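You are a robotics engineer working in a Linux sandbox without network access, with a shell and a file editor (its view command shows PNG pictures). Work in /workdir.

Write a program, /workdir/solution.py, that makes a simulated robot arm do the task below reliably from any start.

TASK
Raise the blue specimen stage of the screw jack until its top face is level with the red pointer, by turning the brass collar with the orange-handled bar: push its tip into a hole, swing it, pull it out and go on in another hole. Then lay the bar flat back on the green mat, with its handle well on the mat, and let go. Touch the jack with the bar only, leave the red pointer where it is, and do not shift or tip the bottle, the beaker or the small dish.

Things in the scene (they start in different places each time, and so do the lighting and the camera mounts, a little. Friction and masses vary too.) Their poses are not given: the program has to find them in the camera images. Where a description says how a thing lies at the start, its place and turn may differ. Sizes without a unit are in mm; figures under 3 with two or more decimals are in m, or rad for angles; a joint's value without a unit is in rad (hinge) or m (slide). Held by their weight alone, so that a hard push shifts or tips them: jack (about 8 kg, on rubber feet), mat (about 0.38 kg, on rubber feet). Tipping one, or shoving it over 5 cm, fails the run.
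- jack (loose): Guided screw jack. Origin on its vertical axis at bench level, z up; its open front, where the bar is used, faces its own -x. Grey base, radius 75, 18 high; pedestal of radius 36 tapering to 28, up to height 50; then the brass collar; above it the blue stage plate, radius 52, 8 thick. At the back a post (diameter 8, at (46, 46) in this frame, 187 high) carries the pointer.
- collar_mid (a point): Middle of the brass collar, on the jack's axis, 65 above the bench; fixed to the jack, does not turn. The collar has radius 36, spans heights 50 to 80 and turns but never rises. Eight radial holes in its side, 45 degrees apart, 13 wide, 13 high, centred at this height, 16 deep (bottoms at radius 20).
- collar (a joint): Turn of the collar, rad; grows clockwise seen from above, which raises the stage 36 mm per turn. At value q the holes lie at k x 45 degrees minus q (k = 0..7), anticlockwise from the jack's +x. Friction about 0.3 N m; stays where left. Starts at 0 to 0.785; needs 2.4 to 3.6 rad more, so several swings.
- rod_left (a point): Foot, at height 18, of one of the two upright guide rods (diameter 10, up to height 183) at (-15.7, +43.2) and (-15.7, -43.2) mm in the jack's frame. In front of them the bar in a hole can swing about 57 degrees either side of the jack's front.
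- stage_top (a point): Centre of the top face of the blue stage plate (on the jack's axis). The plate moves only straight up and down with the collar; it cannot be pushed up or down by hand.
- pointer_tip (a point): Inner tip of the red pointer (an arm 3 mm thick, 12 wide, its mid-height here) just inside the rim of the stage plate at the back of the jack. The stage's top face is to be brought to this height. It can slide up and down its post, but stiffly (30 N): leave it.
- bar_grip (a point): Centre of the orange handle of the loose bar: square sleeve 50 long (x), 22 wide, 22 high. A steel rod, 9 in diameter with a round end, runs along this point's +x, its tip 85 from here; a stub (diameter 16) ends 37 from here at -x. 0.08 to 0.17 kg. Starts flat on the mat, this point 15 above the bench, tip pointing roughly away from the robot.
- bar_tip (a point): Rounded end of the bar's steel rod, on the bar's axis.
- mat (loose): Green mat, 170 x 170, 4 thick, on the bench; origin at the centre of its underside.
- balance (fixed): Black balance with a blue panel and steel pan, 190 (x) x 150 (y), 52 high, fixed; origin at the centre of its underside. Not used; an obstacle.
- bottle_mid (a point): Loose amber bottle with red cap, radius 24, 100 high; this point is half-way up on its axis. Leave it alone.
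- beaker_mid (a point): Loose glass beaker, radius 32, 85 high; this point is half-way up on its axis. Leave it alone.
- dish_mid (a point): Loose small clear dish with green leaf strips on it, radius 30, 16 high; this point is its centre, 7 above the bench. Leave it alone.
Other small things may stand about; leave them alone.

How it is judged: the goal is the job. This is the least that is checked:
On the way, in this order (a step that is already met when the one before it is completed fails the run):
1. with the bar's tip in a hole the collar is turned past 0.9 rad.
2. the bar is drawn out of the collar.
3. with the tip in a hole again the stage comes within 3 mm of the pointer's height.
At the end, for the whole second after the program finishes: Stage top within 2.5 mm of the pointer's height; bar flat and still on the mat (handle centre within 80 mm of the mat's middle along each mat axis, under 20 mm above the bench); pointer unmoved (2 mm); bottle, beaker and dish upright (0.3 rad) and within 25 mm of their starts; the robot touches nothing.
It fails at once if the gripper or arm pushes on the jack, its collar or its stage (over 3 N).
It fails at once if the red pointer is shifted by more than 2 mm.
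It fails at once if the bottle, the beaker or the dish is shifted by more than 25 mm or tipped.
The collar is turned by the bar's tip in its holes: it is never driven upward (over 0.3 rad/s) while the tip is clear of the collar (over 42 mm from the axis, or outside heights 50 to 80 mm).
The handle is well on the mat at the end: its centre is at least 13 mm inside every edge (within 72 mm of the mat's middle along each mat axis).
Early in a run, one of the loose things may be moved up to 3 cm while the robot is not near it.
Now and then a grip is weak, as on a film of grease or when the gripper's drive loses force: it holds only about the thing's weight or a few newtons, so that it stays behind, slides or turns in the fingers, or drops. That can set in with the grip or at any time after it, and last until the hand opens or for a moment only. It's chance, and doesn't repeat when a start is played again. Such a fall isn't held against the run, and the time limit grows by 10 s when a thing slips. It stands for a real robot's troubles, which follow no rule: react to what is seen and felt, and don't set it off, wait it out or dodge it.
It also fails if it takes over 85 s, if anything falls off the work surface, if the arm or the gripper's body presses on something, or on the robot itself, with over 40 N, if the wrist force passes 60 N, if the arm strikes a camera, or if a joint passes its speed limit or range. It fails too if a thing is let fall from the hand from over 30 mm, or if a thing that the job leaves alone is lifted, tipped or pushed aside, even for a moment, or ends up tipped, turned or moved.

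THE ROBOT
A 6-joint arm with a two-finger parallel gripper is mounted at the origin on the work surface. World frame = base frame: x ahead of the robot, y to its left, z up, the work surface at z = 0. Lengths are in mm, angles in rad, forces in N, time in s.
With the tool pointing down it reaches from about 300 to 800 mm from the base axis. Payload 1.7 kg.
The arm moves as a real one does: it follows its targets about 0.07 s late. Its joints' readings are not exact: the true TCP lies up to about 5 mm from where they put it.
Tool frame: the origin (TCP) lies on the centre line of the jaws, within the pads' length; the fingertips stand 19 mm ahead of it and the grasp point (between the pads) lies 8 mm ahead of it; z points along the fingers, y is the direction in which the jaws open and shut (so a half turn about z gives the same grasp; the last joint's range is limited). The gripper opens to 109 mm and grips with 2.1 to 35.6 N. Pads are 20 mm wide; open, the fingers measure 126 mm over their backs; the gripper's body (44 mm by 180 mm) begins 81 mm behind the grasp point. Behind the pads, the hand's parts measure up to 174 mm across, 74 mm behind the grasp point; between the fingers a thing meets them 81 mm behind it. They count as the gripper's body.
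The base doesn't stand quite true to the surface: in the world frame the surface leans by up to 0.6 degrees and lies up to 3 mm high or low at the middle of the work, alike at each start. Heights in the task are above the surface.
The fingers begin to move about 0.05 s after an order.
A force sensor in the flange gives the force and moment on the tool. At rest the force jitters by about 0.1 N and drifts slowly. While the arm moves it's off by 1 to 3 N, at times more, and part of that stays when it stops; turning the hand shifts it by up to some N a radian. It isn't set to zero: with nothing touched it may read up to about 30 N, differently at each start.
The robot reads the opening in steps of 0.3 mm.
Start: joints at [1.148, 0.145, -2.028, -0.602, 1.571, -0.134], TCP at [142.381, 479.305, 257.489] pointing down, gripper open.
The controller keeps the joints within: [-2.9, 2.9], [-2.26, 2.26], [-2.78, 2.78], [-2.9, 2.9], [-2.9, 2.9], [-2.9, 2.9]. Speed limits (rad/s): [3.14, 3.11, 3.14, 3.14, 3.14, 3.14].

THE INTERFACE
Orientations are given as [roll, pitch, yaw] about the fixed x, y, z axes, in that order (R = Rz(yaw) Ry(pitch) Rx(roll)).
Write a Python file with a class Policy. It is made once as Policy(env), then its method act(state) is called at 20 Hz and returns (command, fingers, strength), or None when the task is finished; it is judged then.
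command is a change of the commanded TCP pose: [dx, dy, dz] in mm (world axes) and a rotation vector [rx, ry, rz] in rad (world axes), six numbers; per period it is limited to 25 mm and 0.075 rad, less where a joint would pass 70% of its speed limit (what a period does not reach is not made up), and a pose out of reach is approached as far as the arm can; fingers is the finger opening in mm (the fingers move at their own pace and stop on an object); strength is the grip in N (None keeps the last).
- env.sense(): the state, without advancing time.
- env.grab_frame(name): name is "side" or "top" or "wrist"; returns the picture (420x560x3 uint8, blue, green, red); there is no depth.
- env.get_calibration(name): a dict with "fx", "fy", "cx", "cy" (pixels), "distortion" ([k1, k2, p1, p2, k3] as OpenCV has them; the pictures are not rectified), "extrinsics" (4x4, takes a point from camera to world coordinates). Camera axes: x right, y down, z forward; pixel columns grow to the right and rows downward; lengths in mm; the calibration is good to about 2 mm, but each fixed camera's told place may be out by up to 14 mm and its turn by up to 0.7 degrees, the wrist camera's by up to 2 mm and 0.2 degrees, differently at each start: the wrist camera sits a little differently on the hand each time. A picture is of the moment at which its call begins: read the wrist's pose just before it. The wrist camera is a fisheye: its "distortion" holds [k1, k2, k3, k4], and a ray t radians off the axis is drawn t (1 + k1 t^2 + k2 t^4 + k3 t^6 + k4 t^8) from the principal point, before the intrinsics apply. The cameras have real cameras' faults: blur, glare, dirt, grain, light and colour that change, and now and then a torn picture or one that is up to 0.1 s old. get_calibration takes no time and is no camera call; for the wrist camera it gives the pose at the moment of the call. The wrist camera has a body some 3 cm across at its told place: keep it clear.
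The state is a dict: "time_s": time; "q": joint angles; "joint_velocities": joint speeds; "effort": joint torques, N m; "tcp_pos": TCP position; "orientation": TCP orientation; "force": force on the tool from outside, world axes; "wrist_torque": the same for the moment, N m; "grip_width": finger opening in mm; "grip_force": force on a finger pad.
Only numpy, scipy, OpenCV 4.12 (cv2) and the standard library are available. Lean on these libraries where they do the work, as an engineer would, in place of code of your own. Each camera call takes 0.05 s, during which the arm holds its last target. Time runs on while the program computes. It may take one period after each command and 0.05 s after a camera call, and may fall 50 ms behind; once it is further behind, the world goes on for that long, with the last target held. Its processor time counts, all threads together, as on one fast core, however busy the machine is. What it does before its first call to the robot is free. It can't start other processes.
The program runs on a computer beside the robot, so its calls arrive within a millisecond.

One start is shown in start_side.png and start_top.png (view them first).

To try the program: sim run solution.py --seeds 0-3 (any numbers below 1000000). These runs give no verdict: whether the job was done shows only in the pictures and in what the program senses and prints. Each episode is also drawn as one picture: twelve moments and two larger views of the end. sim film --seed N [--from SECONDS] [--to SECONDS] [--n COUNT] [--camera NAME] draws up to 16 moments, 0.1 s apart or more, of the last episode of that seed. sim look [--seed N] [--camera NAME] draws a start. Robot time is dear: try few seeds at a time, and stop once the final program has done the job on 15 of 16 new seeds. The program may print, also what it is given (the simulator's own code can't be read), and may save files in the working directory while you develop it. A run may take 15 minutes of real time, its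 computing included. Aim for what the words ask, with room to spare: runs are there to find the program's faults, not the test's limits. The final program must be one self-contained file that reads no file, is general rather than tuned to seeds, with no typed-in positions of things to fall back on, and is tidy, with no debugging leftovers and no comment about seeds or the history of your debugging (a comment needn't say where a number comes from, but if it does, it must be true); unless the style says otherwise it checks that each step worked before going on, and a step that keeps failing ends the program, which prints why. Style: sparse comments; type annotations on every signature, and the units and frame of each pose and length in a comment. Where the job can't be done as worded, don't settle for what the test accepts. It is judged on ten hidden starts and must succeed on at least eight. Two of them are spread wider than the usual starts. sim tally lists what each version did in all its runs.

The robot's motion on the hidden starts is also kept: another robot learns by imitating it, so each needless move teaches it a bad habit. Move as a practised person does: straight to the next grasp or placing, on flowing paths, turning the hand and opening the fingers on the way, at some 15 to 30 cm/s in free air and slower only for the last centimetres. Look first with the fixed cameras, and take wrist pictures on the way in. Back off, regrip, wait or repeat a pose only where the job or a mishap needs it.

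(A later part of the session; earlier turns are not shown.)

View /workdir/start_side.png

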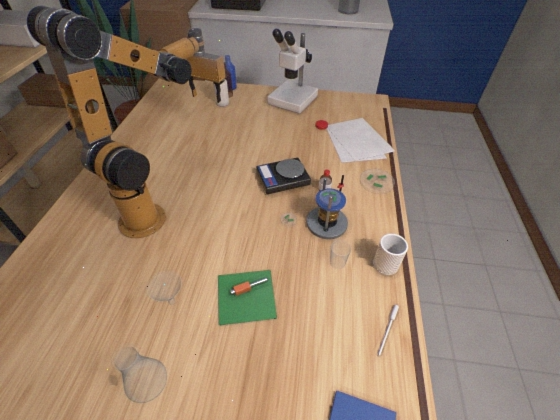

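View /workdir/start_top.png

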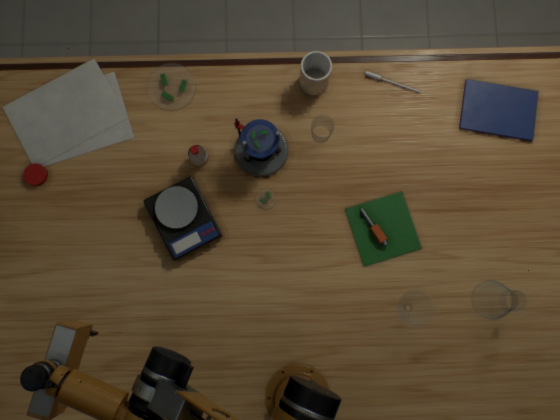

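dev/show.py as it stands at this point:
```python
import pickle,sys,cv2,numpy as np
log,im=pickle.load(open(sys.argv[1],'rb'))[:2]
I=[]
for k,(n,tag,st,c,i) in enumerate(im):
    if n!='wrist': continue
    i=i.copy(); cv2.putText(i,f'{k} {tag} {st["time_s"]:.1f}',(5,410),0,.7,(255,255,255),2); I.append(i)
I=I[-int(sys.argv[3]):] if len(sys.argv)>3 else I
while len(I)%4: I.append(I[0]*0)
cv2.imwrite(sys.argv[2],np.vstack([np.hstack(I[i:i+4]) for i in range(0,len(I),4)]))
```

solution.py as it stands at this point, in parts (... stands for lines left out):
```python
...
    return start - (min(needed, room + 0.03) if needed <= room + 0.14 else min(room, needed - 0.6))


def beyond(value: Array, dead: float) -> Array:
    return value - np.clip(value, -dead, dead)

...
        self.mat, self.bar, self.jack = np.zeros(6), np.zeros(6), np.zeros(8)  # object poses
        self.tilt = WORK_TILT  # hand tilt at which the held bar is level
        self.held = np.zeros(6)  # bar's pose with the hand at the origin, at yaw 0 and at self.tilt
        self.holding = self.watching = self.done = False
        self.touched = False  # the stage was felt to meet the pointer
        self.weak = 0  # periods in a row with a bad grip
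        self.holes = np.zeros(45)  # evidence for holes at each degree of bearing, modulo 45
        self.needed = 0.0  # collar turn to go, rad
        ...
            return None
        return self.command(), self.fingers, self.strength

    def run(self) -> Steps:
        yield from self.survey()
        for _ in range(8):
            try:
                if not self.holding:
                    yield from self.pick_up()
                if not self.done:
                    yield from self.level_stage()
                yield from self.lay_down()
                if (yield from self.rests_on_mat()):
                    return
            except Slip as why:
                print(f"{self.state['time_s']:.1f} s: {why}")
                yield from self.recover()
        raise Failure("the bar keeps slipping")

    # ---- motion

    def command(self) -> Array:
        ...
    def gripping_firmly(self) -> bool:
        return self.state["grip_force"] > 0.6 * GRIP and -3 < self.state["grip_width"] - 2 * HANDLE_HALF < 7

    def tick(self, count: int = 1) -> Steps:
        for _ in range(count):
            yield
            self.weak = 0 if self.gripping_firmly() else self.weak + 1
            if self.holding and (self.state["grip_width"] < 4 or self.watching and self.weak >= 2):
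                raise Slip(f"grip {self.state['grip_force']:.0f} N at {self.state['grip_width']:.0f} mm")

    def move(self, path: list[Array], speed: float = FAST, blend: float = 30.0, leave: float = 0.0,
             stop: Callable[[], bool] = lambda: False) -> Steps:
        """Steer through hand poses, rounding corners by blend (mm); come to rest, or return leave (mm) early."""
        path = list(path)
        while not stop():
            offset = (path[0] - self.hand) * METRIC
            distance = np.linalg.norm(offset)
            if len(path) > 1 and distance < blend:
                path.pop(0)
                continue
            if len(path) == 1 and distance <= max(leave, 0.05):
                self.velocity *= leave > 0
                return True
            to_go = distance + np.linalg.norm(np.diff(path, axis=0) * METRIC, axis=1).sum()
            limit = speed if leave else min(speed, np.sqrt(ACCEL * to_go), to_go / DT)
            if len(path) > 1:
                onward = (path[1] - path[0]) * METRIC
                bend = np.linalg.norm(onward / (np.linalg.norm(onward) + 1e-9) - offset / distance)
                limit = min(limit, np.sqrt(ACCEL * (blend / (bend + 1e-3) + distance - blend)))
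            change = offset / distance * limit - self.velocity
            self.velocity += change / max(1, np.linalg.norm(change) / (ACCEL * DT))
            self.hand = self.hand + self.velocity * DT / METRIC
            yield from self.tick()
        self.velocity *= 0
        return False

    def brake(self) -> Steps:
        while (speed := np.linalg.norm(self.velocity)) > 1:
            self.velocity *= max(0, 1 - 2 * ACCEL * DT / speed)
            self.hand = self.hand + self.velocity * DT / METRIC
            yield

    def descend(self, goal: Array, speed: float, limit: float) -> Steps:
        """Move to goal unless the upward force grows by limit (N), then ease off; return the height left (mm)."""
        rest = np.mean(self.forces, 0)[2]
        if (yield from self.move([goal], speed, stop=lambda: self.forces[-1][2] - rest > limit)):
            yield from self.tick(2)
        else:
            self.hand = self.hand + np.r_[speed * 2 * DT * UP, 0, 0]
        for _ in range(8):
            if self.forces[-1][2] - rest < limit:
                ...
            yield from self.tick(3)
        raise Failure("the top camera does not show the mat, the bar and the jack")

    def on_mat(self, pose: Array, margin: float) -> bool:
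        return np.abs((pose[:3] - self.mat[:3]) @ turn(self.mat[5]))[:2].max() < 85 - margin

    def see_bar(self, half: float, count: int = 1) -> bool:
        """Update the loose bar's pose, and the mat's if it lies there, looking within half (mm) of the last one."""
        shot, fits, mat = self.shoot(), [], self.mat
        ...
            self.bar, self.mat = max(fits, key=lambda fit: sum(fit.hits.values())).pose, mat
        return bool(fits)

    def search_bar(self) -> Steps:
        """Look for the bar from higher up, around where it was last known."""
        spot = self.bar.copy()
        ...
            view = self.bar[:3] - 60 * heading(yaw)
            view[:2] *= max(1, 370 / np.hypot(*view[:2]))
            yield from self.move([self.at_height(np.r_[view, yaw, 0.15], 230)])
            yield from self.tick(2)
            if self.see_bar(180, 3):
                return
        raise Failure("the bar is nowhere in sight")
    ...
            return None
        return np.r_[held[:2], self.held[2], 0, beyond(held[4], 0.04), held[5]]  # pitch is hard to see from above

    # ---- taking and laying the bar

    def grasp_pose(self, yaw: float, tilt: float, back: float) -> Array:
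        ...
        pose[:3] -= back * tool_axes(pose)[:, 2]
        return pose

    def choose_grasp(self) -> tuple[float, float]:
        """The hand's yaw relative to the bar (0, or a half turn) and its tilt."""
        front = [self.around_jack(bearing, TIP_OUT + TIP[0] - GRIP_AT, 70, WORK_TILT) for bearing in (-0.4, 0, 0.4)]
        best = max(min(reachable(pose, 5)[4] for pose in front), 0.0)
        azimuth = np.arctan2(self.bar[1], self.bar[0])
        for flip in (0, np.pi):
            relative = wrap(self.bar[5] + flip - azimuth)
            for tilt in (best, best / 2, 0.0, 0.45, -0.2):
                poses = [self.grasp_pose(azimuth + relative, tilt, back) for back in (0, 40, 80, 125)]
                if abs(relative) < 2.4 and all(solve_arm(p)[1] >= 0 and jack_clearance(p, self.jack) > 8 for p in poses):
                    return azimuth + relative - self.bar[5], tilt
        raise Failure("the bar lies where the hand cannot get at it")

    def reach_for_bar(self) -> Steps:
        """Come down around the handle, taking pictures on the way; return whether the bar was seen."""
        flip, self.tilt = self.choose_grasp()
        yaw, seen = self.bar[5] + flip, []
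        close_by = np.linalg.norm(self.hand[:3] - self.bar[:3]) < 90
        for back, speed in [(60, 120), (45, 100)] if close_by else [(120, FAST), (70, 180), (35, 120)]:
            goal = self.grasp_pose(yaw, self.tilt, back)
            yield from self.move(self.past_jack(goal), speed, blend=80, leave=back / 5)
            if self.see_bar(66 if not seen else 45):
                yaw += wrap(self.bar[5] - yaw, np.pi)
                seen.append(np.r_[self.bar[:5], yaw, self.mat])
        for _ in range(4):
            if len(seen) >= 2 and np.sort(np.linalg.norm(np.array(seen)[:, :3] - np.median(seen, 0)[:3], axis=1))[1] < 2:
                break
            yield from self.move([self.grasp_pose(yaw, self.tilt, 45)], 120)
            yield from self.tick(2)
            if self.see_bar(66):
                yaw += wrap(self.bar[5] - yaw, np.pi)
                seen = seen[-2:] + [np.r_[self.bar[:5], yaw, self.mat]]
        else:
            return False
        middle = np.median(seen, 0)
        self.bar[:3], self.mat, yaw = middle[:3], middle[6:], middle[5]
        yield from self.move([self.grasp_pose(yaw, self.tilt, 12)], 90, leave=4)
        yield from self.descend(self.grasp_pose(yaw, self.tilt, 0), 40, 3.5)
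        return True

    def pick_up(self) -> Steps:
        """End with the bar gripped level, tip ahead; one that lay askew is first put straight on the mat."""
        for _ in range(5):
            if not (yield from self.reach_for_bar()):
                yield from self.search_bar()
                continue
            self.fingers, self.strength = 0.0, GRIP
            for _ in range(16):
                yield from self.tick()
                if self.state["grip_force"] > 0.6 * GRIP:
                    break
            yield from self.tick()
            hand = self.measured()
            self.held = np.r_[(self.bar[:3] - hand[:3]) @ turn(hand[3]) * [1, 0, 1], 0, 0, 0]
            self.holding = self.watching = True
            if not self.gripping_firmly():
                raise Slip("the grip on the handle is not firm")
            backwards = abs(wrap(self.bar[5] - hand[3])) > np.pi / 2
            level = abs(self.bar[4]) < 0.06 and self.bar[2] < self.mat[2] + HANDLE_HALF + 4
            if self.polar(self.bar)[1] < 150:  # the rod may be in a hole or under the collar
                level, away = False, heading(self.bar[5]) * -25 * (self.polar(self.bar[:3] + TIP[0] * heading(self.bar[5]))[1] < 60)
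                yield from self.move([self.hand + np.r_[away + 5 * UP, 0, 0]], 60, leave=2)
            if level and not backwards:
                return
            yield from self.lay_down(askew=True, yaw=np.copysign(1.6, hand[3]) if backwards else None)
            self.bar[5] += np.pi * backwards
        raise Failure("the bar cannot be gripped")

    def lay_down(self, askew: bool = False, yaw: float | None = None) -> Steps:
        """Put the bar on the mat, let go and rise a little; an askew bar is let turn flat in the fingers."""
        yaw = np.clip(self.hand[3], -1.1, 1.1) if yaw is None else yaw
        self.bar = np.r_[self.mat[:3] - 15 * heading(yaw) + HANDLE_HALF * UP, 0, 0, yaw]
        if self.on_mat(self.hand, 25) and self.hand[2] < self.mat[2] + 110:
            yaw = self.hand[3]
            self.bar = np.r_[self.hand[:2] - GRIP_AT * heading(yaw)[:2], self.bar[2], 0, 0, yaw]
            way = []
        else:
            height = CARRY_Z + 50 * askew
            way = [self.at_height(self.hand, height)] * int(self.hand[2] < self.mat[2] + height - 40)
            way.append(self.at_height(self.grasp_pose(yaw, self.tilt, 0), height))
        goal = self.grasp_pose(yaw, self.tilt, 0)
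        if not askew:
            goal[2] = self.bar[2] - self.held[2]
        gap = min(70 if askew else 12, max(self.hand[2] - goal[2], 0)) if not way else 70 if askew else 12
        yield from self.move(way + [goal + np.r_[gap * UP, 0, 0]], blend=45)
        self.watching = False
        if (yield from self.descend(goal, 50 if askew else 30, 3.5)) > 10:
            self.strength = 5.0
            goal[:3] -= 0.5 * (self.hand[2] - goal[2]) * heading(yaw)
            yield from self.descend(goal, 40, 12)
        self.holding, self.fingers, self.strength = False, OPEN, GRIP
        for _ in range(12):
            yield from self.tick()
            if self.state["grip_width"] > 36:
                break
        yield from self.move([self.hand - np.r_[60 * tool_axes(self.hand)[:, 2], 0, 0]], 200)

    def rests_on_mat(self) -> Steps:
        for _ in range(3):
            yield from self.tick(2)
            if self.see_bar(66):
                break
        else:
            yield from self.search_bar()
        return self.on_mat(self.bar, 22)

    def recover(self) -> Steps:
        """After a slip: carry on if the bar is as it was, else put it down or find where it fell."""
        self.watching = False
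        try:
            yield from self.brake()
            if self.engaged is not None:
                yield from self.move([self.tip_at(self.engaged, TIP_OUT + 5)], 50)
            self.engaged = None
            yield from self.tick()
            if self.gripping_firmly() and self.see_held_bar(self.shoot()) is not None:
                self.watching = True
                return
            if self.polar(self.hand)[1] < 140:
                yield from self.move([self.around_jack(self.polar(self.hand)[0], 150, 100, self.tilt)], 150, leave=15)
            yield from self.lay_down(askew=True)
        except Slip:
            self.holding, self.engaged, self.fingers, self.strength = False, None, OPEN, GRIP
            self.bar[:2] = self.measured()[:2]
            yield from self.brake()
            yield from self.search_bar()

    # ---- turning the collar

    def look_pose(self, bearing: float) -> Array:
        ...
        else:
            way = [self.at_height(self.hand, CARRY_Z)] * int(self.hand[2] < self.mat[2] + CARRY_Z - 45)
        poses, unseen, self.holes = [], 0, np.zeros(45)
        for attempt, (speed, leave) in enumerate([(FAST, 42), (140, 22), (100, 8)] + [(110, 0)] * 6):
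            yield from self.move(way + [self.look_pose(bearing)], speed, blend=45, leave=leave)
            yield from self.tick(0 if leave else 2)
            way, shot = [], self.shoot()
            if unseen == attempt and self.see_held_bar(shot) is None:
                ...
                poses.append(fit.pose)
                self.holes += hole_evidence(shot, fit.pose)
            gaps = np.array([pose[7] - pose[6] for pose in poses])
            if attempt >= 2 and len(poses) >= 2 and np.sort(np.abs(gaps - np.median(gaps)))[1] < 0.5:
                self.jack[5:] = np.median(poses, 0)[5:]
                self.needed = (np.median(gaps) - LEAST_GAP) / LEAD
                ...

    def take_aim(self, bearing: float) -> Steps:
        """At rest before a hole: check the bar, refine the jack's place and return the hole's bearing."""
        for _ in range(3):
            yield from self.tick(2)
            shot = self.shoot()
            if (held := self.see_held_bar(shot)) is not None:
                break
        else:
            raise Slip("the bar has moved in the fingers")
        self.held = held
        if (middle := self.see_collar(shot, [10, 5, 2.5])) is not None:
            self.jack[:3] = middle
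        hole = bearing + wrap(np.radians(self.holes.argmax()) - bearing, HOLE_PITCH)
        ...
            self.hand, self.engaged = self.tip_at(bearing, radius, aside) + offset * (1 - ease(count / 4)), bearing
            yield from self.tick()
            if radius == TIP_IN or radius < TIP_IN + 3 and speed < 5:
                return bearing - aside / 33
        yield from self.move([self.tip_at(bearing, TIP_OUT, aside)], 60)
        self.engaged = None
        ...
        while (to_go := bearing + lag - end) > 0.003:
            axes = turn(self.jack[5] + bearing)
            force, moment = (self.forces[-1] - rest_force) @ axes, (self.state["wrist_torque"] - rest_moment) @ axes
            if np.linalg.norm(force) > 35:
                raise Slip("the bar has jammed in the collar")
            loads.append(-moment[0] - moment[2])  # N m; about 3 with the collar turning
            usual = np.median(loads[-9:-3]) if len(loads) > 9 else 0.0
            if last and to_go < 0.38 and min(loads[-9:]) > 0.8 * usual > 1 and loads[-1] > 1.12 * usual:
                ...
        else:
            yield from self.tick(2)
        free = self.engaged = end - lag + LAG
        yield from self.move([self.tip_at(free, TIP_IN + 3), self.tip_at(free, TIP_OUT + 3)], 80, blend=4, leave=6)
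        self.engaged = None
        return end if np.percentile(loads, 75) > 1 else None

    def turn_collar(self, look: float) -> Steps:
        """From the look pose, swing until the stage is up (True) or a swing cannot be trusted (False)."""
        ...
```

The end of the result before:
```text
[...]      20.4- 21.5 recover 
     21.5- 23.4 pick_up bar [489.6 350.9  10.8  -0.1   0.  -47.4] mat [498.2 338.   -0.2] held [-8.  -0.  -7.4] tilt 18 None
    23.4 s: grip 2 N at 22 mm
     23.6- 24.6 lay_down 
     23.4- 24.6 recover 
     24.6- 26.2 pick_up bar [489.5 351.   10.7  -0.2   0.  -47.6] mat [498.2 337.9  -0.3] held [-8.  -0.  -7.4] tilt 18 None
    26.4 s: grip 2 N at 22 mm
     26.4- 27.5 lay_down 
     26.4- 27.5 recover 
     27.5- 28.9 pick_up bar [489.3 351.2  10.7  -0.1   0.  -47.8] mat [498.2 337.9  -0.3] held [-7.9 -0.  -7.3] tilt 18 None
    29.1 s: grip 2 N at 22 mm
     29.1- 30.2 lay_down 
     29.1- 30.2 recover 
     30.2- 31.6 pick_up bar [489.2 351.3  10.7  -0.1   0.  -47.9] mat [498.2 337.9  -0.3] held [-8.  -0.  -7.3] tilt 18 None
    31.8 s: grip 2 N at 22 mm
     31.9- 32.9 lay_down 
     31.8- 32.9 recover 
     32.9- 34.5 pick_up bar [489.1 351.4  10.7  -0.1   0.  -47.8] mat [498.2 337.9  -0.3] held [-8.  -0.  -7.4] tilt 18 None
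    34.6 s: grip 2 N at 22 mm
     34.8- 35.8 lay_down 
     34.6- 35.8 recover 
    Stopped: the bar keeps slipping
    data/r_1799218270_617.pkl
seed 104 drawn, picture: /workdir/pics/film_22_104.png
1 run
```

```bash
cd /workdir; sim film --seed 102 --from 11.4 --to 23.5 --n 16 --camera side; python3 dev/show.py data/r_1799218162_629.pkl z.png; python3 - <<'E'
import pickle,glob,numpy as np,cv2
np.set_printoptions(precision=2,suppress=True,linewidth=200)
log,im,fits=pickle.load(open('data/r_1799218162_629.pkl','rb'))
for k,n,g,p,h,s in fits:
    if n=='bar_outline' and 9<k<20: print(k,g,p,h)
cv2.imwrite('z.png',np.vstack([np.hstack([i[4] for i in im[a:a+3]]) for a in (10,13,16)]))
E
ls -t pics | head -1
```

View /workdir/z.png

View /workdir/pics/film_20_102.png

```text
picture: /workdir/pics/part_0_102.png
10 [567.37  41.56   5.1    0.     0.    -1.22] [567.52  42.22  -6.39   0.     0.12  -1.31] {'handle': 49, 'rod': 24, 'tip': 3}
10 [729.37 -39.44   5.1    0.     0.    -0.35] [728.13 -41.41   1.94   0.     0.01  -0.58] {'handle': 16, 'rod': 0, 'tip': 0}
10 [ 684.37 -108.44    5.1     0.      0.      3.67] [ 684.72 -110.82   12.72    0.      0.04    3.48] {'handle': 7, 'rod': 2, 'tip': 6}
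11 [567.52  42.22  -6.39   0.     0.    -1.22] [567.61  41.34  -5.13   0.     0.24  -1.3 ] {'handle': 50, 'rod': 26, 'tip': 5}
12 [567.61  41.34  -5.13   0.     0.     1.92] [566.66  41.09   4.55  -0.     0.05   1.84] {'handle': 51, 'rod': 5, 'tip': 0}
13 [567.61  44.34  -5.13   0.     0.    -1.22] [566.97  42.84   2.81  -0.     0.24  -1.3 ] {'handle': 47, 'rod': 24, 'tip': 2}
14 [566.97  42.84   2.81   0.     0.    -1.22] [567.13  42.05   2.15   0.     0.12  -1.3 ] {'handle': 49, 'rod': 28, 'tip': 3}
15 [ 357.68 -375.58    4.79    0.      0.     -1.05] [ 358.76 -376.39    4.79    0.      0.     -1.11] {'handle': 44, 'rod': 26, 'tip': 4}
16 [ 358.76 -376.39    4.77    0.      0.     -1.05] [ 358.67 -376.3     4.77    0.      0.     -1.12] {'handle': 45, 'rod': 24, 'tip': 6}
part_0_102.png
```

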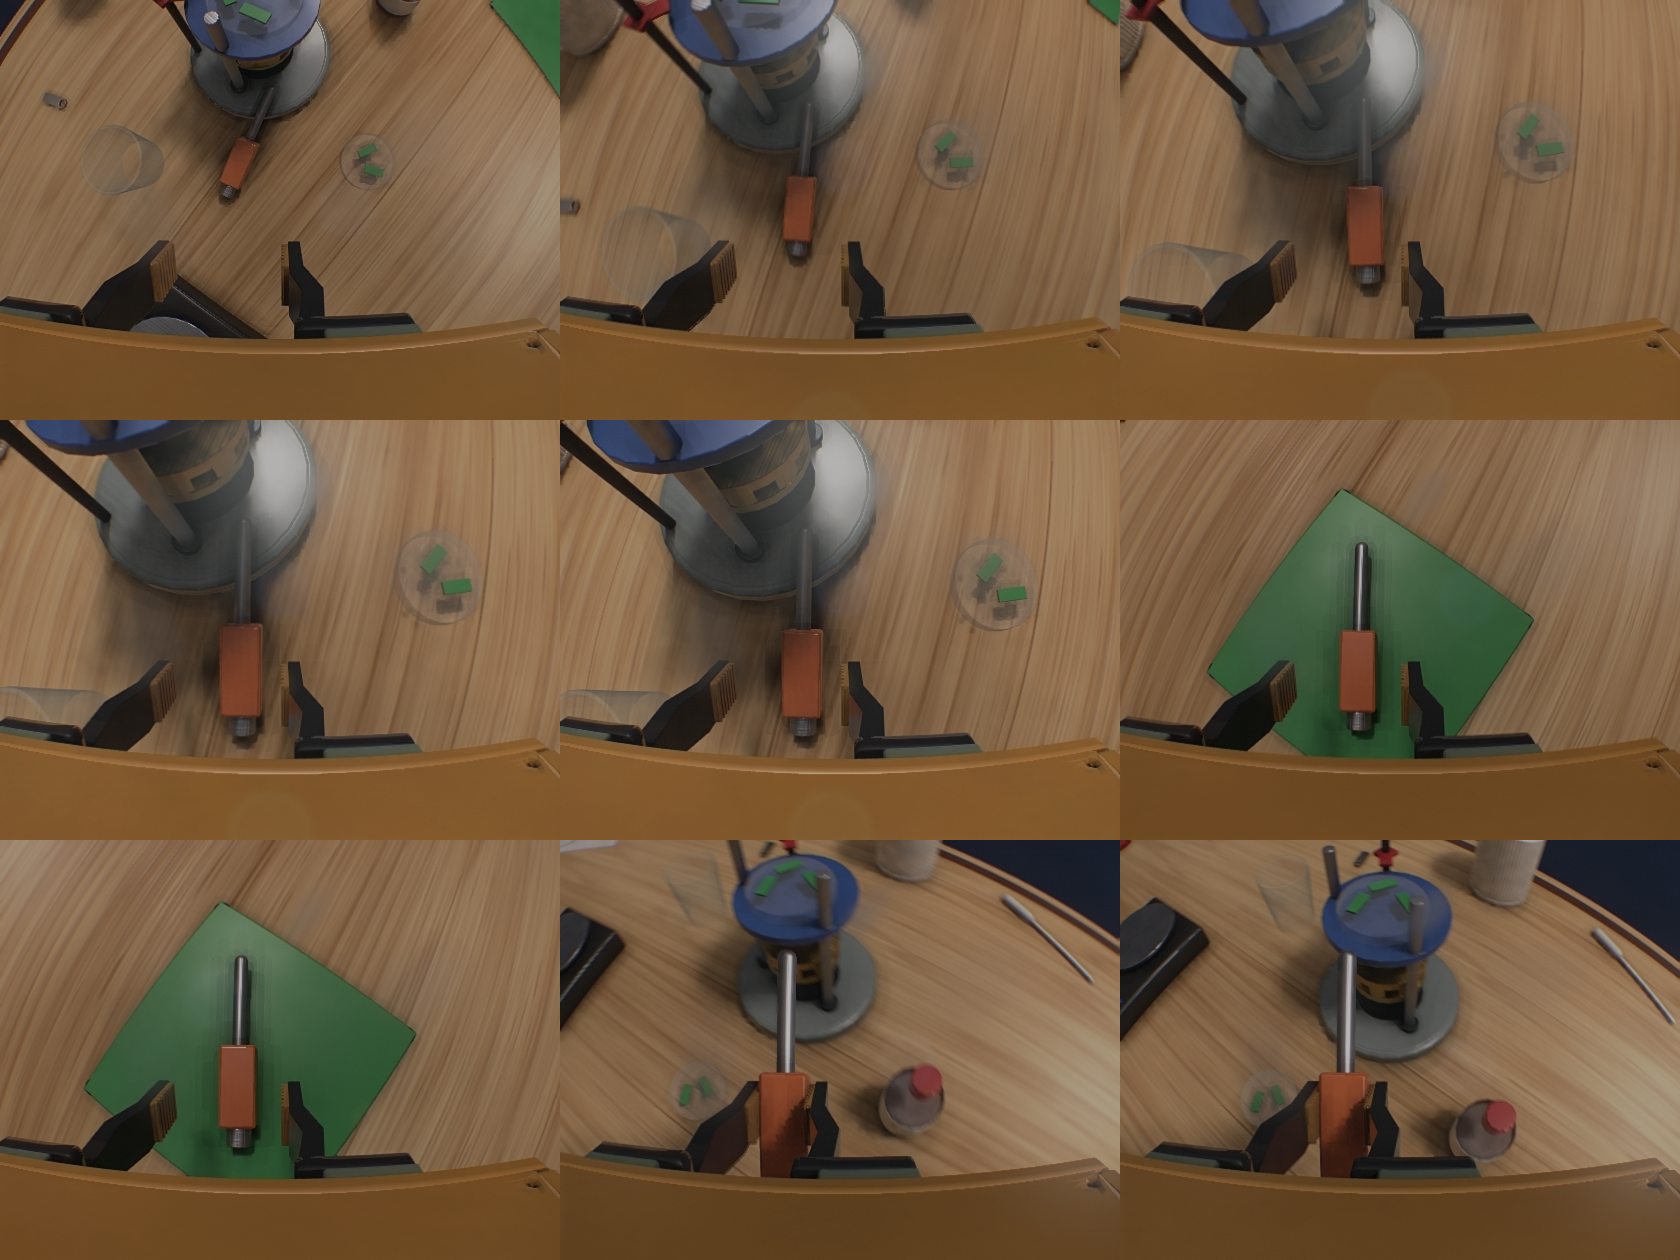

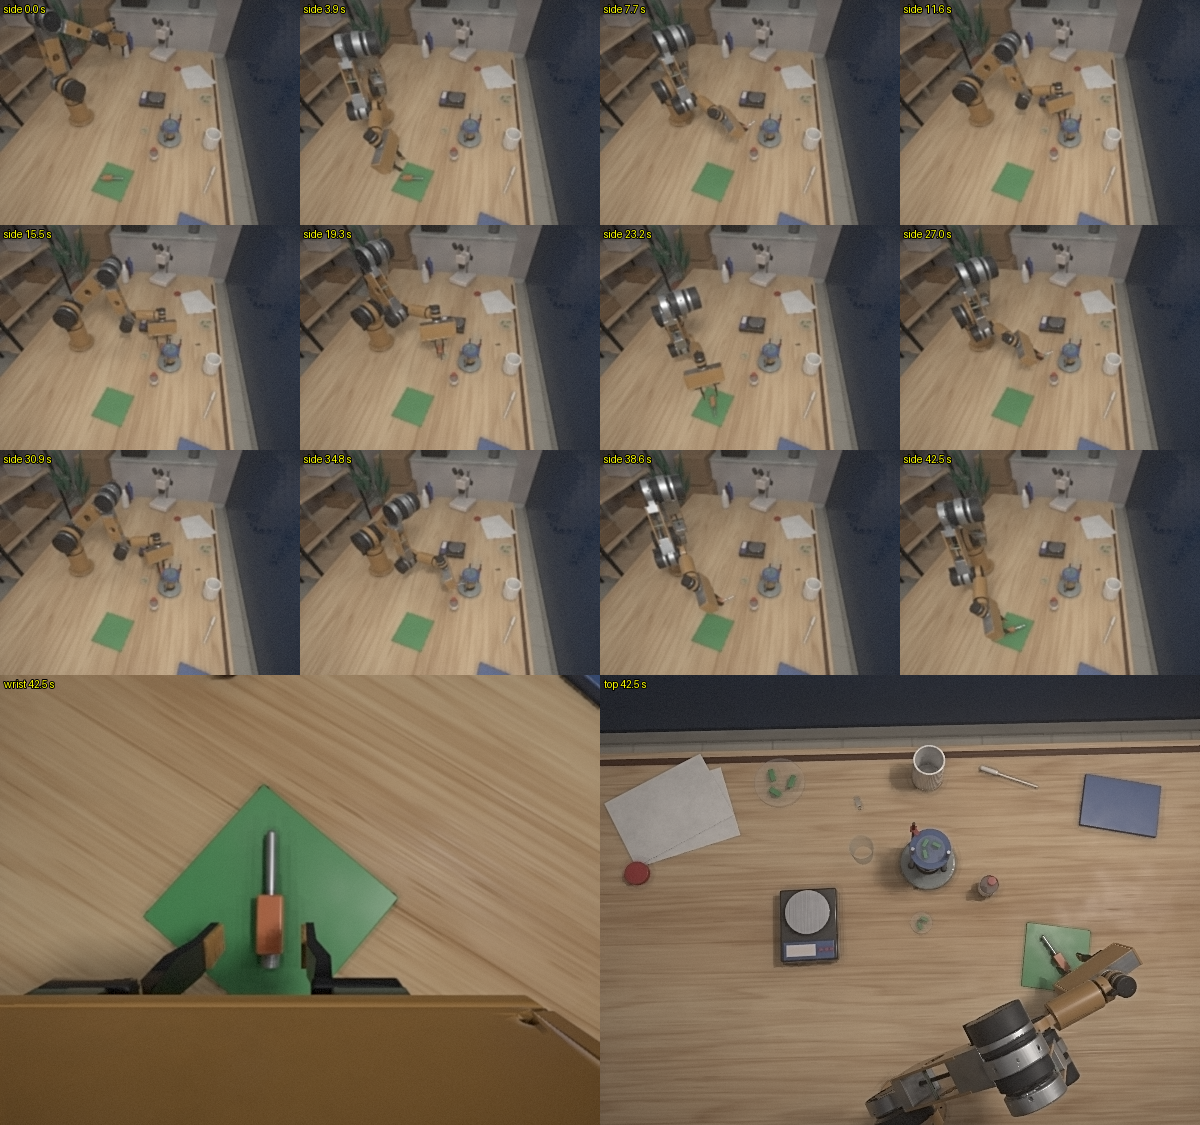

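```bash
cd /workdir; python3 - <<'E'
s=open('solution.py').read()
def rep(a,b,n=1):
    global s
    assert s.count(a)==1,(s.count(a),a)
    s=s.replace(a,b)
def between(a,b,new):
    global s
    i=s.index(a); j=s.index(b,i) if b else len(s); s=s[:i]+new+s[j:]
between("    def run(self)","    # ---- motion",'''    def run(self) -> Steps:
        yield from self.survey()
        for _ in range(8):
            try:
                square = self.holding or (yield from self.pick_up())
                if square and not self.done:
                    yield from self.level_stage()
                yield from self.lay_down(askew=not square)
                if self.done and (yield from self.rests_on_mat()):
                    return
            except Slip as why:
                print(f"{self.state['time_s']:.1f} s: {why}")
                yield from self.recover()
        raise Failure("the bar keeps slipping")

''')
between("    def tick(","    def brake",'''    def tick(self, count: int = 1) -> Steps:
        for _ in range(count):
            yield
            self.weak = 0 if self.gripping_firmly() else self.weak + 1
            if self.holding and (self.state["grip_width"] < 4 or self.watching and self.weak >= 2):
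                raise Slip(f"the grip is {self.state['grip_force']:.0f} N at {self.state['grip_width']:.0f} mm")
            if self.watching and np.linalg.norm(self.forces[-1] - self.free_force) > 35:
                raise Slip("the bar has jammed")

    def move(self, path: list[Array], speed: float = FAST, blend: float = 30.0, leave: float = 0.0,
             onward: float = FAST, stop: Callable[[], bool] = lambda: False) -> Steps:
        """Steer through hand poses, rounding corners by blend (mm); return False if stop cut that short.

        Comes to rest at the last pose, or hands over leave (mm) before it, at no more than onward (mm/s).
        """
        path = list(path)
        while not stop():
            offset = (path[0] - self.hand) * METRIC
            distance = np.linalg.norm(offset)
            if len(path) > 1 and distance < blend:
                path.pop(0)
                continue
            if len(path) == 1 and distance <= max(leave, 0.05):
                self.velocity *= leave > 0
                return True
            legs = np.diff(path, axis=0) * METRIC
            to_go = distance + np.linalg.norm(legs, axis=1).sum()
            limit = min(speed, np.sqrt((leave > 0) * onward**2 + ACCEL * max(to_go - leave, 0)), to_go / DT)
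            if len(legs):
                bend = np.linalg.norm(legs[0] / (np.linalg.norm(legs[0]) + 1e-9) - offset / distance)
                limit = min(limit, np.sqrt(ACCEL * (blend / (bend + 1e-3) + distance - blend)))
            change = offset / distance * limit - self.velocity
            self.velocity += change / max(1, np.linalg.norm(change) / (ACCEL * DT))
            self.hand = self.hand + self.velocity * DT / METRIC
            yield from self.tick()
        self.velocity *= 0
        return False

''')
rep("        self.weak = 0  #","        self.free_force = np.zeros(3)  # the force reading when the bar was gripped\n        self.weak = 0  #")
between("    def see_bar(","    def search_bar",'''    def see_mat(self, shot: Shot, shift: Array) -> Array:
        """The mat's pose by this picture, expected shift (mm) from where it was; the old pose if it is not seen."""
        guess = self.mat + np.r_[shift[:2], 0, 0, 0, 0]
        fit = fit_outline(shot, mat_outline, guess, [20, 20, 8, 0.006, 0.006, 0.1], [40, 16, 6, 2.5])
        return fit.pose * [1, 1, 1, 0, 0, 1] if fit.hits["mat"] >= 35 and fit.share["mat"] > 0.5 else self.mat

    def see_bar(self, half: float, lost: bool = False) -> bool:
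        """Update the loose bar's pose, and the mat's if it lies there, looking within half (mm) of the last one."""
        shot, found = self.shoot(), []
        for guess in find_handles(shot, self.bar[:3], half, 3 if lost else 1):
            mat, spread = self.mat, [6, 6, 8, 0.01, 0.03, 0.2]
            if inside_mat(guess, mat) > -45:
                mat = self.see_mat(shot, (guess - self.bar) * (not lost))
            if inside_mat(guess, mat) > 0:
                guess[2], spread = mat[2] + HANDLE_HALF, [6, 6, 0.05, 0.005, 0.002, 0.2]
            for flip in (0, np.pi) if lost else (0,):
                guess[5] = self.bar[5] + wrap(guess[5] - self.bar[5], np.pi) + flip
                fit = fit_outline(shot, bar_outline, guess, spread, [9, 4, 2.5])
                if fit.hits["handle"] >= 24 and fit.hits["rod"] + fit.hits["tip"] >= 8:
                    found.append((sum(fit.hits.values()), fit.pose, mat))
        if found:
            _, self.bar, self.mat = max(found, key=lambda entry: entry[0])
            self.bar[2] = max(self.bar[2], self.mat[2] + HANDLE_HALF - 4)
        return bool(found)

''')
between("    def on_mat(","    def see_mat","")
rep("def beyond(",'''def inside_mat(pose: Array, mat: Array) -> float:
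    """How far (mm) a pose lies inside the mat's nearest edge."""
    return 85 - np.abs((pose[:3] - mat[:3]) @ turn(mat[5]))[:2].max()


def beyond(''')
rep("self.see_bar(180, 3)","self.see_bar(180, lost=True)")
rep("    # ---- taking and",'''    def check_hold(self) -> Steps:
        """Return a picture and the bar's pose in the hand; stop for another try if the first one fails."""
        for _ in range(3):
            shot = self.shoot()
            if (held := self.see_held_bar(shot)) is not None:
                return shot, held
            yield from self.brake()
            yield from self.tick(2)
        raise Slip("the bar has moved in the fingers")

    # ---- taking and''')
between("    def choose_grasp","    # ---- turning",'''    def choose_grasp(self) -> tuple[float, float]:
        """The hand's yaw less the bar's (whole or half turns) and its tilt."""
        tilts = [0.0, 0.1, 0.2, 0.3, 0.45, -0.2]  # upright, the gripper's body passes over the glassware
        if inside_mat(self.bar, self.mat) > 0:  # tilted, the camera sees the collar under the stage
            front = [self.around_jack(bearing, TIP_OUT + TIP[0] - GRIP_AT, 70, WORK_TILT) for bearing in (-0.4, 0, 0.4)]
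            tilts.insert(0, max(min(reachable(pose, 5)[4] for pose in front), 0.0))
        azimuth = np.arctan2(self.bar[1], self.bar[0])
        for flip in (0, np.pi):
            relative = wrap(self.bar[5] + flip - azimuth)
            for tilt in tilts:
                poses = [self.grasp_pose(azimuth + relative, tilt, back) for back in (0, 40, 80, 125)]
                if abs(relative) < 2.4 and all(solve_arm(p)[1] >= 0 and jack_clearance(p, self.jack) > 8 for p in poses):
                    return azimuth + relative - self.bar[5], tilt
        raise Failure("the bar lies where the hand cannot get at it")

    def reach_for_bar(self) -> Steps:
        """Come down around the handle, taking pictures on the way; return whether they agreed on its place."""
        flip, self.tilt = self.choose_grasp()
        if np.linalg.norm(self.hand[:3] - self.bar[:3]) < 90:
            stations = [(60, 120, 100), (45, 100, 90)]  # mm up the tool axis; mm/s on the way and there
        else:
            stations = [(120, FAST, 200), (70, 200, 140), (35, 140, 100)]
        seen = []
        for count, (back, speed, onward) in enumerate(stations + [(45, 120, 0)] * 4, 1):
            goal = self.grasp_pose(self.bar[5] + flip, self.tilt, back)
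            yield from self.move(self.past_jack(goal), speed, blend=80, leave=back / 5 * (onward > 0), onward=onward)
            yield from self.tick(0 if onward else 2)
            if self.see_bar(45 if seen else 72):
                seen = seen[-2:] + [np.r_[self.bar, self.mat]]
            if count >= len(stations) and len(seen) >= 2 and agree(np.array(seen)[:, :3], 2.0):
                self.bar, self.mat = np.split(np.median(seen, 0), 2)
                goal = self.grasp_pose(self.bar[5] + flip, self.tilt, 0)
                yield from self.move([goal], 100, leave=12, onward=40)
                yield from self.descend(goal, 40, 3.5)
                return True
        return False

    def pick_up(self) -> Steps:
        """Grip the bar; return whether it sits square in the hand, as it does when taken from the mat tip ahead."""
        for _ in range(3):
            if (yield from self.reach_for_bar()):
                break
            yield from self.search_bar()
        else:
            raise Failure("the bar's place cannot be made out")
        self.fingers, self.strength = 0.0, GRIP
        for _ in range(16):
            yield from self.tick()
            if self.state["grip_force"] > 0.6 * GRIP:
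                break
        yield from self.tick()
        hand = self.measured()
        self.backwards = abs(wrap(self.bar[5] - hand[3])) > np.pi / 2
        self.held = np.r_[(self.bar[:3] - hand[:3]) @ turn(hand[3]) * [1, 0, 1], 0, 0, 0]
        self.holding, self.watching, self.free_force = True, True, np.mean(self.forces, 0)
        if not self.gripping_firmly():
            raise Slip("the grip on the handle is not firm")
        if self.polar(self.bar[:3] + TIP[0] * heading(self.bar[5]))[1] < 60:  # in a hole or under the stage
            yield from self.move([self.hand + np.r_[5 * UP - 30 * heading(self.bar[5]), 0, 0]], 60, leave=4)
        return inside_mat(self.bar, self.mat) > 0 and not self.backwards

    def lay_down(self, askew: bool = False) -> Steps:
        """Put the bar on the mat, let go and rise a little; an askew bar is let turn flat in the fingers."""
        way = []
        if inside_mat(self.hand, self.mat) > 25 and self.hand[2] < self.mat[2] + 110 and not self.backwards:
            yaw = self.hand[3]
            spot = self.hand[:3] - GRIP_AT * heading(yaw)
        else:
            if self.backwards:  # crosswise, so that it can be taken the right way round
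                azimuth = np.arctan2(self.mat[1], self.mat[0])
                yaw = azimuth + np.copysign(np.pi / 2, self.hand[3] - azimuth)
            else:
                to_jack = np.arctan2(*(self.jack[:2] - self.mat[:2])[::-1])
                yaw = np.clip(np.clip(self.hand[3], to_jack - 0.7, to_jack + 0.7), -1.0, 1.0)
            spot, height = self.mat[:3] - 15 * heading(yaw), CARRY_Z + 55 * askew
            if self.hand[2] < self.mat[2] + height - 45:
                way = [self.at_height(self.hand, height)]
            way += self.past_jack(self.at_height(np.r_[spot + GRIP_AT * heading(yaw), yaw, self.tilt], height))
        self.bar = np.r_[spot[:2], self.mat[2] + HANDLE_HALF, 0, 0, yaw]
        goal = self.grasp_pose(yaw, self.tilt, 0)
        if not askew:
            goal[2] = self.bar[2] - self.held[2]
        speed = 55 if askew else 30
        yield from self.move(way + [goal], blend=45, leave=70 if askew else 14, onward=speed)
        self.watching = False
        if (height := (yield from self.descend(goal, speed, 3.5))) > 10:
            self.strength = 5.0
            yield from self.descend(goal - np.r_[0.5 * height * heading(yaw), 0, 0], 40, 10)
        self.bar[5] += np.pi * self.backwards
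        self.holding, self.fingers, self.strength = False, OPEN, GRIP
        for _ in range(12):
            yield from self.tick()
            if self.state["grip_width"] > 36:
                break
        yield from self.move([self.hand - np.r_[60 * tool_axes(self.hand)[:, 2], 0, 0]], 200)

    def rests_on_mat(self) -> Steps:
        for _ in range(3):
            yield from self.tick(2)
            if self.see_bar(72):
                break
        else:
            yield from self.search_bar()
        return inside_mat(self.bar, self.mat) > 20

    def recover(self) -> Steps:
        """After a slip: carry on if the bar is as it was, else put it down or find where it fell."""
        self.watching = False
        try:
            yield from self.brake()
            if self.engaged is not None:
                yield from self.move([self.tip_at(self.engaged, TIP_OUT + 15)], 60)
            self.engaged = None
            yield from self.tick()
            if self.gripping_firmly() and not self.backwards and self.see_held_bar(self.shoot()) is not None:
                self.watching = True
            else:
                yield from self.lay_down(askew=True)
        except Slip:
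            self.holding, self.engaged, self.fingers, self.strength = False, None, OPEN, GRIP
            yield from self.brake()
            if np.linalg.norm(self.hand[:3] - self.bar[:3]) > 90:
                self.bar[:2] = self.hand[:2]
                yield from self.search_bar()

''')
rep("def inside_mat(",'''def agree(readings: Array, within: float) -> bool:
    """Whether at least two readings (rows) lie within a distance of their median."""
    return np.sort(np.linalg.norm(readings - np.median(readings, 0), axis=1))[1] < within


def inside_mat(''')
rep("np.sort(np.abs(gaps - np.median(gaps)))[1] < 0.5","agree(gaps[:, None], 0.5)")
rep("        self.holding = self.watching = self.done = False\n",'''        self.holding = self.backwards = False  # the bar is in the hand; its tip points back
        self.watching = False  # a weak grip or a jam counts as a slip
        self.done = False  # the stage was seen to be level
''')
between("        for _ in range(3):\n            yield from self.tick(2)\n            shot = self.shoot()\n            if (held","        if (middle :=",'''        yield from self.tick(2)
        shot, self.held = yield from self.check_hold()
''')
rep('''            if np.linalg.norm(force) > 35:
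                raise Slip("the bar has jammed in the collar")
''','')
rep('''80, blend=4, leave=6)
        self.engaged = None
''','''80, blend=4, leave=6)
        yield from self.check_hold()
        self.engaged = None
''')
rep("return bearing - aside / 33","return bearing - aside / 33 + 0.1 * np.sign(sweep)  # a sweep drops in at the hole's near side")
rep('''        for attempt, (speed, leave) in enumerate([(FAST, 42), (140, 22), (100, 8)] + [(110, 0)] * 6):
            yield from self.move(way + [self.look_pose(bearing)], speed, blend=45, leave=leave)
''','''        for attempt, (speed, leave) in enumerate([(FAST, 38), (150, 20), (110, 7)] + [(110, 0)] * 6):
            yield from self.move(way + [self.look_pose(bearing)], speed, blend=45, leave=leave, onward=170)
''')
open('solution.py','w').write(s)
E
cat > dev/mock.py <<'E'
import sys; sys.path.insert(0,'.')
import solution as S
from solution import *
np.set_printoptions(precision=0,suppress=True,linewidth=200)
def trial(seed):
    g=np.random.default_rng(seed); J=np.array([g.uniform(465,740),g.uniform(-160,160),60,0,0,g.uniform(-.42,.42),0,0]); q0=g.uniform(0,.785); gap=[g.uniform(13.8,20.6)]
    side=g.choice([-1,1])
    while True:
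        M=np.array([g.uniform(340,600),side*g.uniform(200,470),0,0,0,0.])
        if np.linalg.norm(M[:2]-J[:2])>280: break
    B=M+[*g.uniform(-55,55,2),11,0,0,g.uniform(-1.2,1.2)]; J[6:]=148-gap[0],148; q=[q0]
    class P(Policy):
        def shoot(s,c='wrist'): return None
        def survey(s):
            s.hand=s.sent=s.measured(); e=np.r_[g.uniform(-20,20,2)]; s.mat=M.copy(); s.bar=B.copy(); s.jack=J.copy(); s.jack[:2]+=e; s.bar[:2]+=e; yield
        def see_bar(s,h,lost=False):
            if not s.done: s.bar=B.copy()
            return True
        def see_held_bar(s,sh): return s.held
        def see_collar(s,sh,r): return J[:3]
        def swing(s,a,b,l):
            yield from super().swing(a,b,l); J[6]+=(a-b)*LEAD; q[0]+=a-b; return b
    S.find_jack=lambda *a:J.copy(); S.fit_outline=lambda *a:Fit(J.copy(),dict(stage=50,collar=20,pedestal=20,pointer=30),dict(pointer=1))
    S.hole_evidence=lambda *a:np.cos(8*(np.radians(np.arange(45))+q[0]))
    p=P(None); h=np.array([142.4,479.3,249.5,1.282,0]); w=108; R={}; n=0
    def rec(k,v): R[k]=min(R.get(k,1e9),v)
    while n<1500:
        st=dict(time_s=n*DT,tcp_pos=h[:3]-8*tool_axes(h)[:,2],orientation=[np.pi,-h[4],h[3]],force=np.zeros(3),wrist_torque=np.zeros(3),grip_width=max(w,22),grip_force=35.*(w<22))
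        r=p.act(st); n+=1
        if r is None: break
        h=p.sent; w=r[1]; jq,room=solve_arm(h); rec('room',room); rec('hand',jack_clearance(h,J)); rec('qlim',57.3*(np.array([2.9,2.26,2.78,2.9,2.9,2.9])-abs(jq)).min()); rec('lagcmd',-np.linalg.norm((reachable(p.hand)-h)*METRIC))
        pts=np.array([(x,y,z) for x in(-10,10) for y,z in((-21,11),(21,11),(-30,-35),(30,-35),(-60,-74),(60,-74))]+[(x,y,-81) for x in(-22,22) for y in (-90,-45,45,90)])@tool_axes(h).T+h[:3]
        if p.holding:
            fr=tool_axes(h)@tool_axes(np.r_[0,0,0,0,p.tilt]).T; rod=h[:3]+(p.held[:3]+np.arange(-37,82,4.)[:,None]*[1,0,0])@fr.T; L=(rod-J[:3])@turn(J[5])+65*UP
            cyl=UPRIGHTS+[(0,0,52,J[6]-8,J[6]),(0,0,38,J[6],J[6]+13),(0,0,75,0,18)]+[(0,0,36,18,80)]*(p.engaged is None)
            for i,(cx,cy,rr,a,b) in enumerate(cyl): rec('bar%d'%i,np.hypot(np.maximum(np.hypot(L[:,0]-cx,L[:,1]-cy)-rr,0),np.maximum(np.maximum(a-L[:,2],L[:,2]-b),0)).min()-4.5)
            if p.engaged is not None: rec('pitch',-57.3*abs(h[4]-p.tilt))
            pts=np.vstack([pts,rod-[0,0,11]])
        for b in np.radians([-105,-90,-75,-67,67,75,90,105]):
            c=J[:3]-165*heading(J[5]+b)
            if np.linalg.norm(c[:2]-M[:2])>140 and np.linalg.norm(c[:2]-B[:2])>140:
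                d=np.linalg.norm(pts[:,:2]-c[:2],axis=1); z=pts[:,2]+4
                rec('glass',min(np.maximum(d-32,z-85).min(),np.maximum(d-12,z-100).min()))
    R['T']=-n*DT; R['done']=p.done
    return R,J,M
W={}
for seed in range(150):
    R,J,M=trial(seed)
    for k,v in R.items(): W.setdefault(k,[]).append((round(float(v),1),seed,int(J[0]),int(J[1])))
for k,v in W.items(): v.sort(); print(k,v[:4],'med',v[len(v)//2][0])
E
python3 dev/mock.py
```

```text
room [(-1.5, 35, 557, -13), (-1.3, 70, 569, 71), (-0.9, 60, 554, -151), (-0.6, 132, 504, 97)] med 2.2
hand [(14.6, 65, 478, 5), (19.5, 2, 536, -64), (19.5, 27, 656, -59), (19.5, 53, 468, 70)] med 34.7
qlim [(1.2, 35, 557, -13), (1.2, 70, 569, 71), (1.3, 60, 554, -151), (1.4, 25, 509, -159)] med 9.7
lagcmd [(-23.3, 33, 587, 21), (-23.3, 83, 552, -145), (-22.4, 22, 565, -96), (-20.1, 26, 600, -84)] med -0.0
glass [(5.4, 126, 466, 141), (5.5, 67, 578, -119), (5.8, 116, 512, 120), (6.0, 35, 557, -13)] med 15.3
bar0 [(4.7, 20, 542, -12), (4.7, 23, 655, 45), (4.7, 33, 587, 21), (4.7, 37, 658, 51)] med 6.0
bar1 [(8.5, 1, 605, 144), (8.5, 35, 557, -13), (8.5, 70, 569, 71), (8.5, 116, 512, 120)] med 9.2
bar2 [(42.3, 135, 615, -70), (46.2, 102, 508, 27), (52.3, 35, 557, -13), (59.5, 20, 542, -12)] med 60.3
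bar3 [(18.2, 27, 656, -59), (18.4, 18, 574, 69), (18.5, 2, 536, -64), (18.6, 65, 478, 5)] med 19.5
bar4 [(33.3, 27, 656, -59), (33.4, 18, 574, 69), (33.5, 65, 478, 5), (33.6, 2, 536, -64)] med 34.6
bar5 [(41.5, 102, 508, 27), (41.6, 112, 497, 110), (41.7, 36, 514, -32), (42.3, 32, 509, 23)] med 42.5
bar6 [(7.7, 0, 640, -73), (7.7, 1, 605, 144), (7.7, 2, 536, -64), (7.7, 3, 488, -84)] med 7.7
pitch [(-6.3, 112, 497, 110), (-3.9, 132, 504, 97), (-0.9, 34, 466, 119), (-0.0, 0, 640, -73)] med -0.0
T [(-28.7, 132, 504, 97), (-28.6, 75, 523, -110), (-28.4, 34, 466, 119), (-28.1, 32, 509, 23)] med -23.7
done [(1.0, 0, 640, -73), (1.0, 1, 605, 144), (1.0, 2, 536, -64), (1.0, 3, 488, -84)] med 1.0
```

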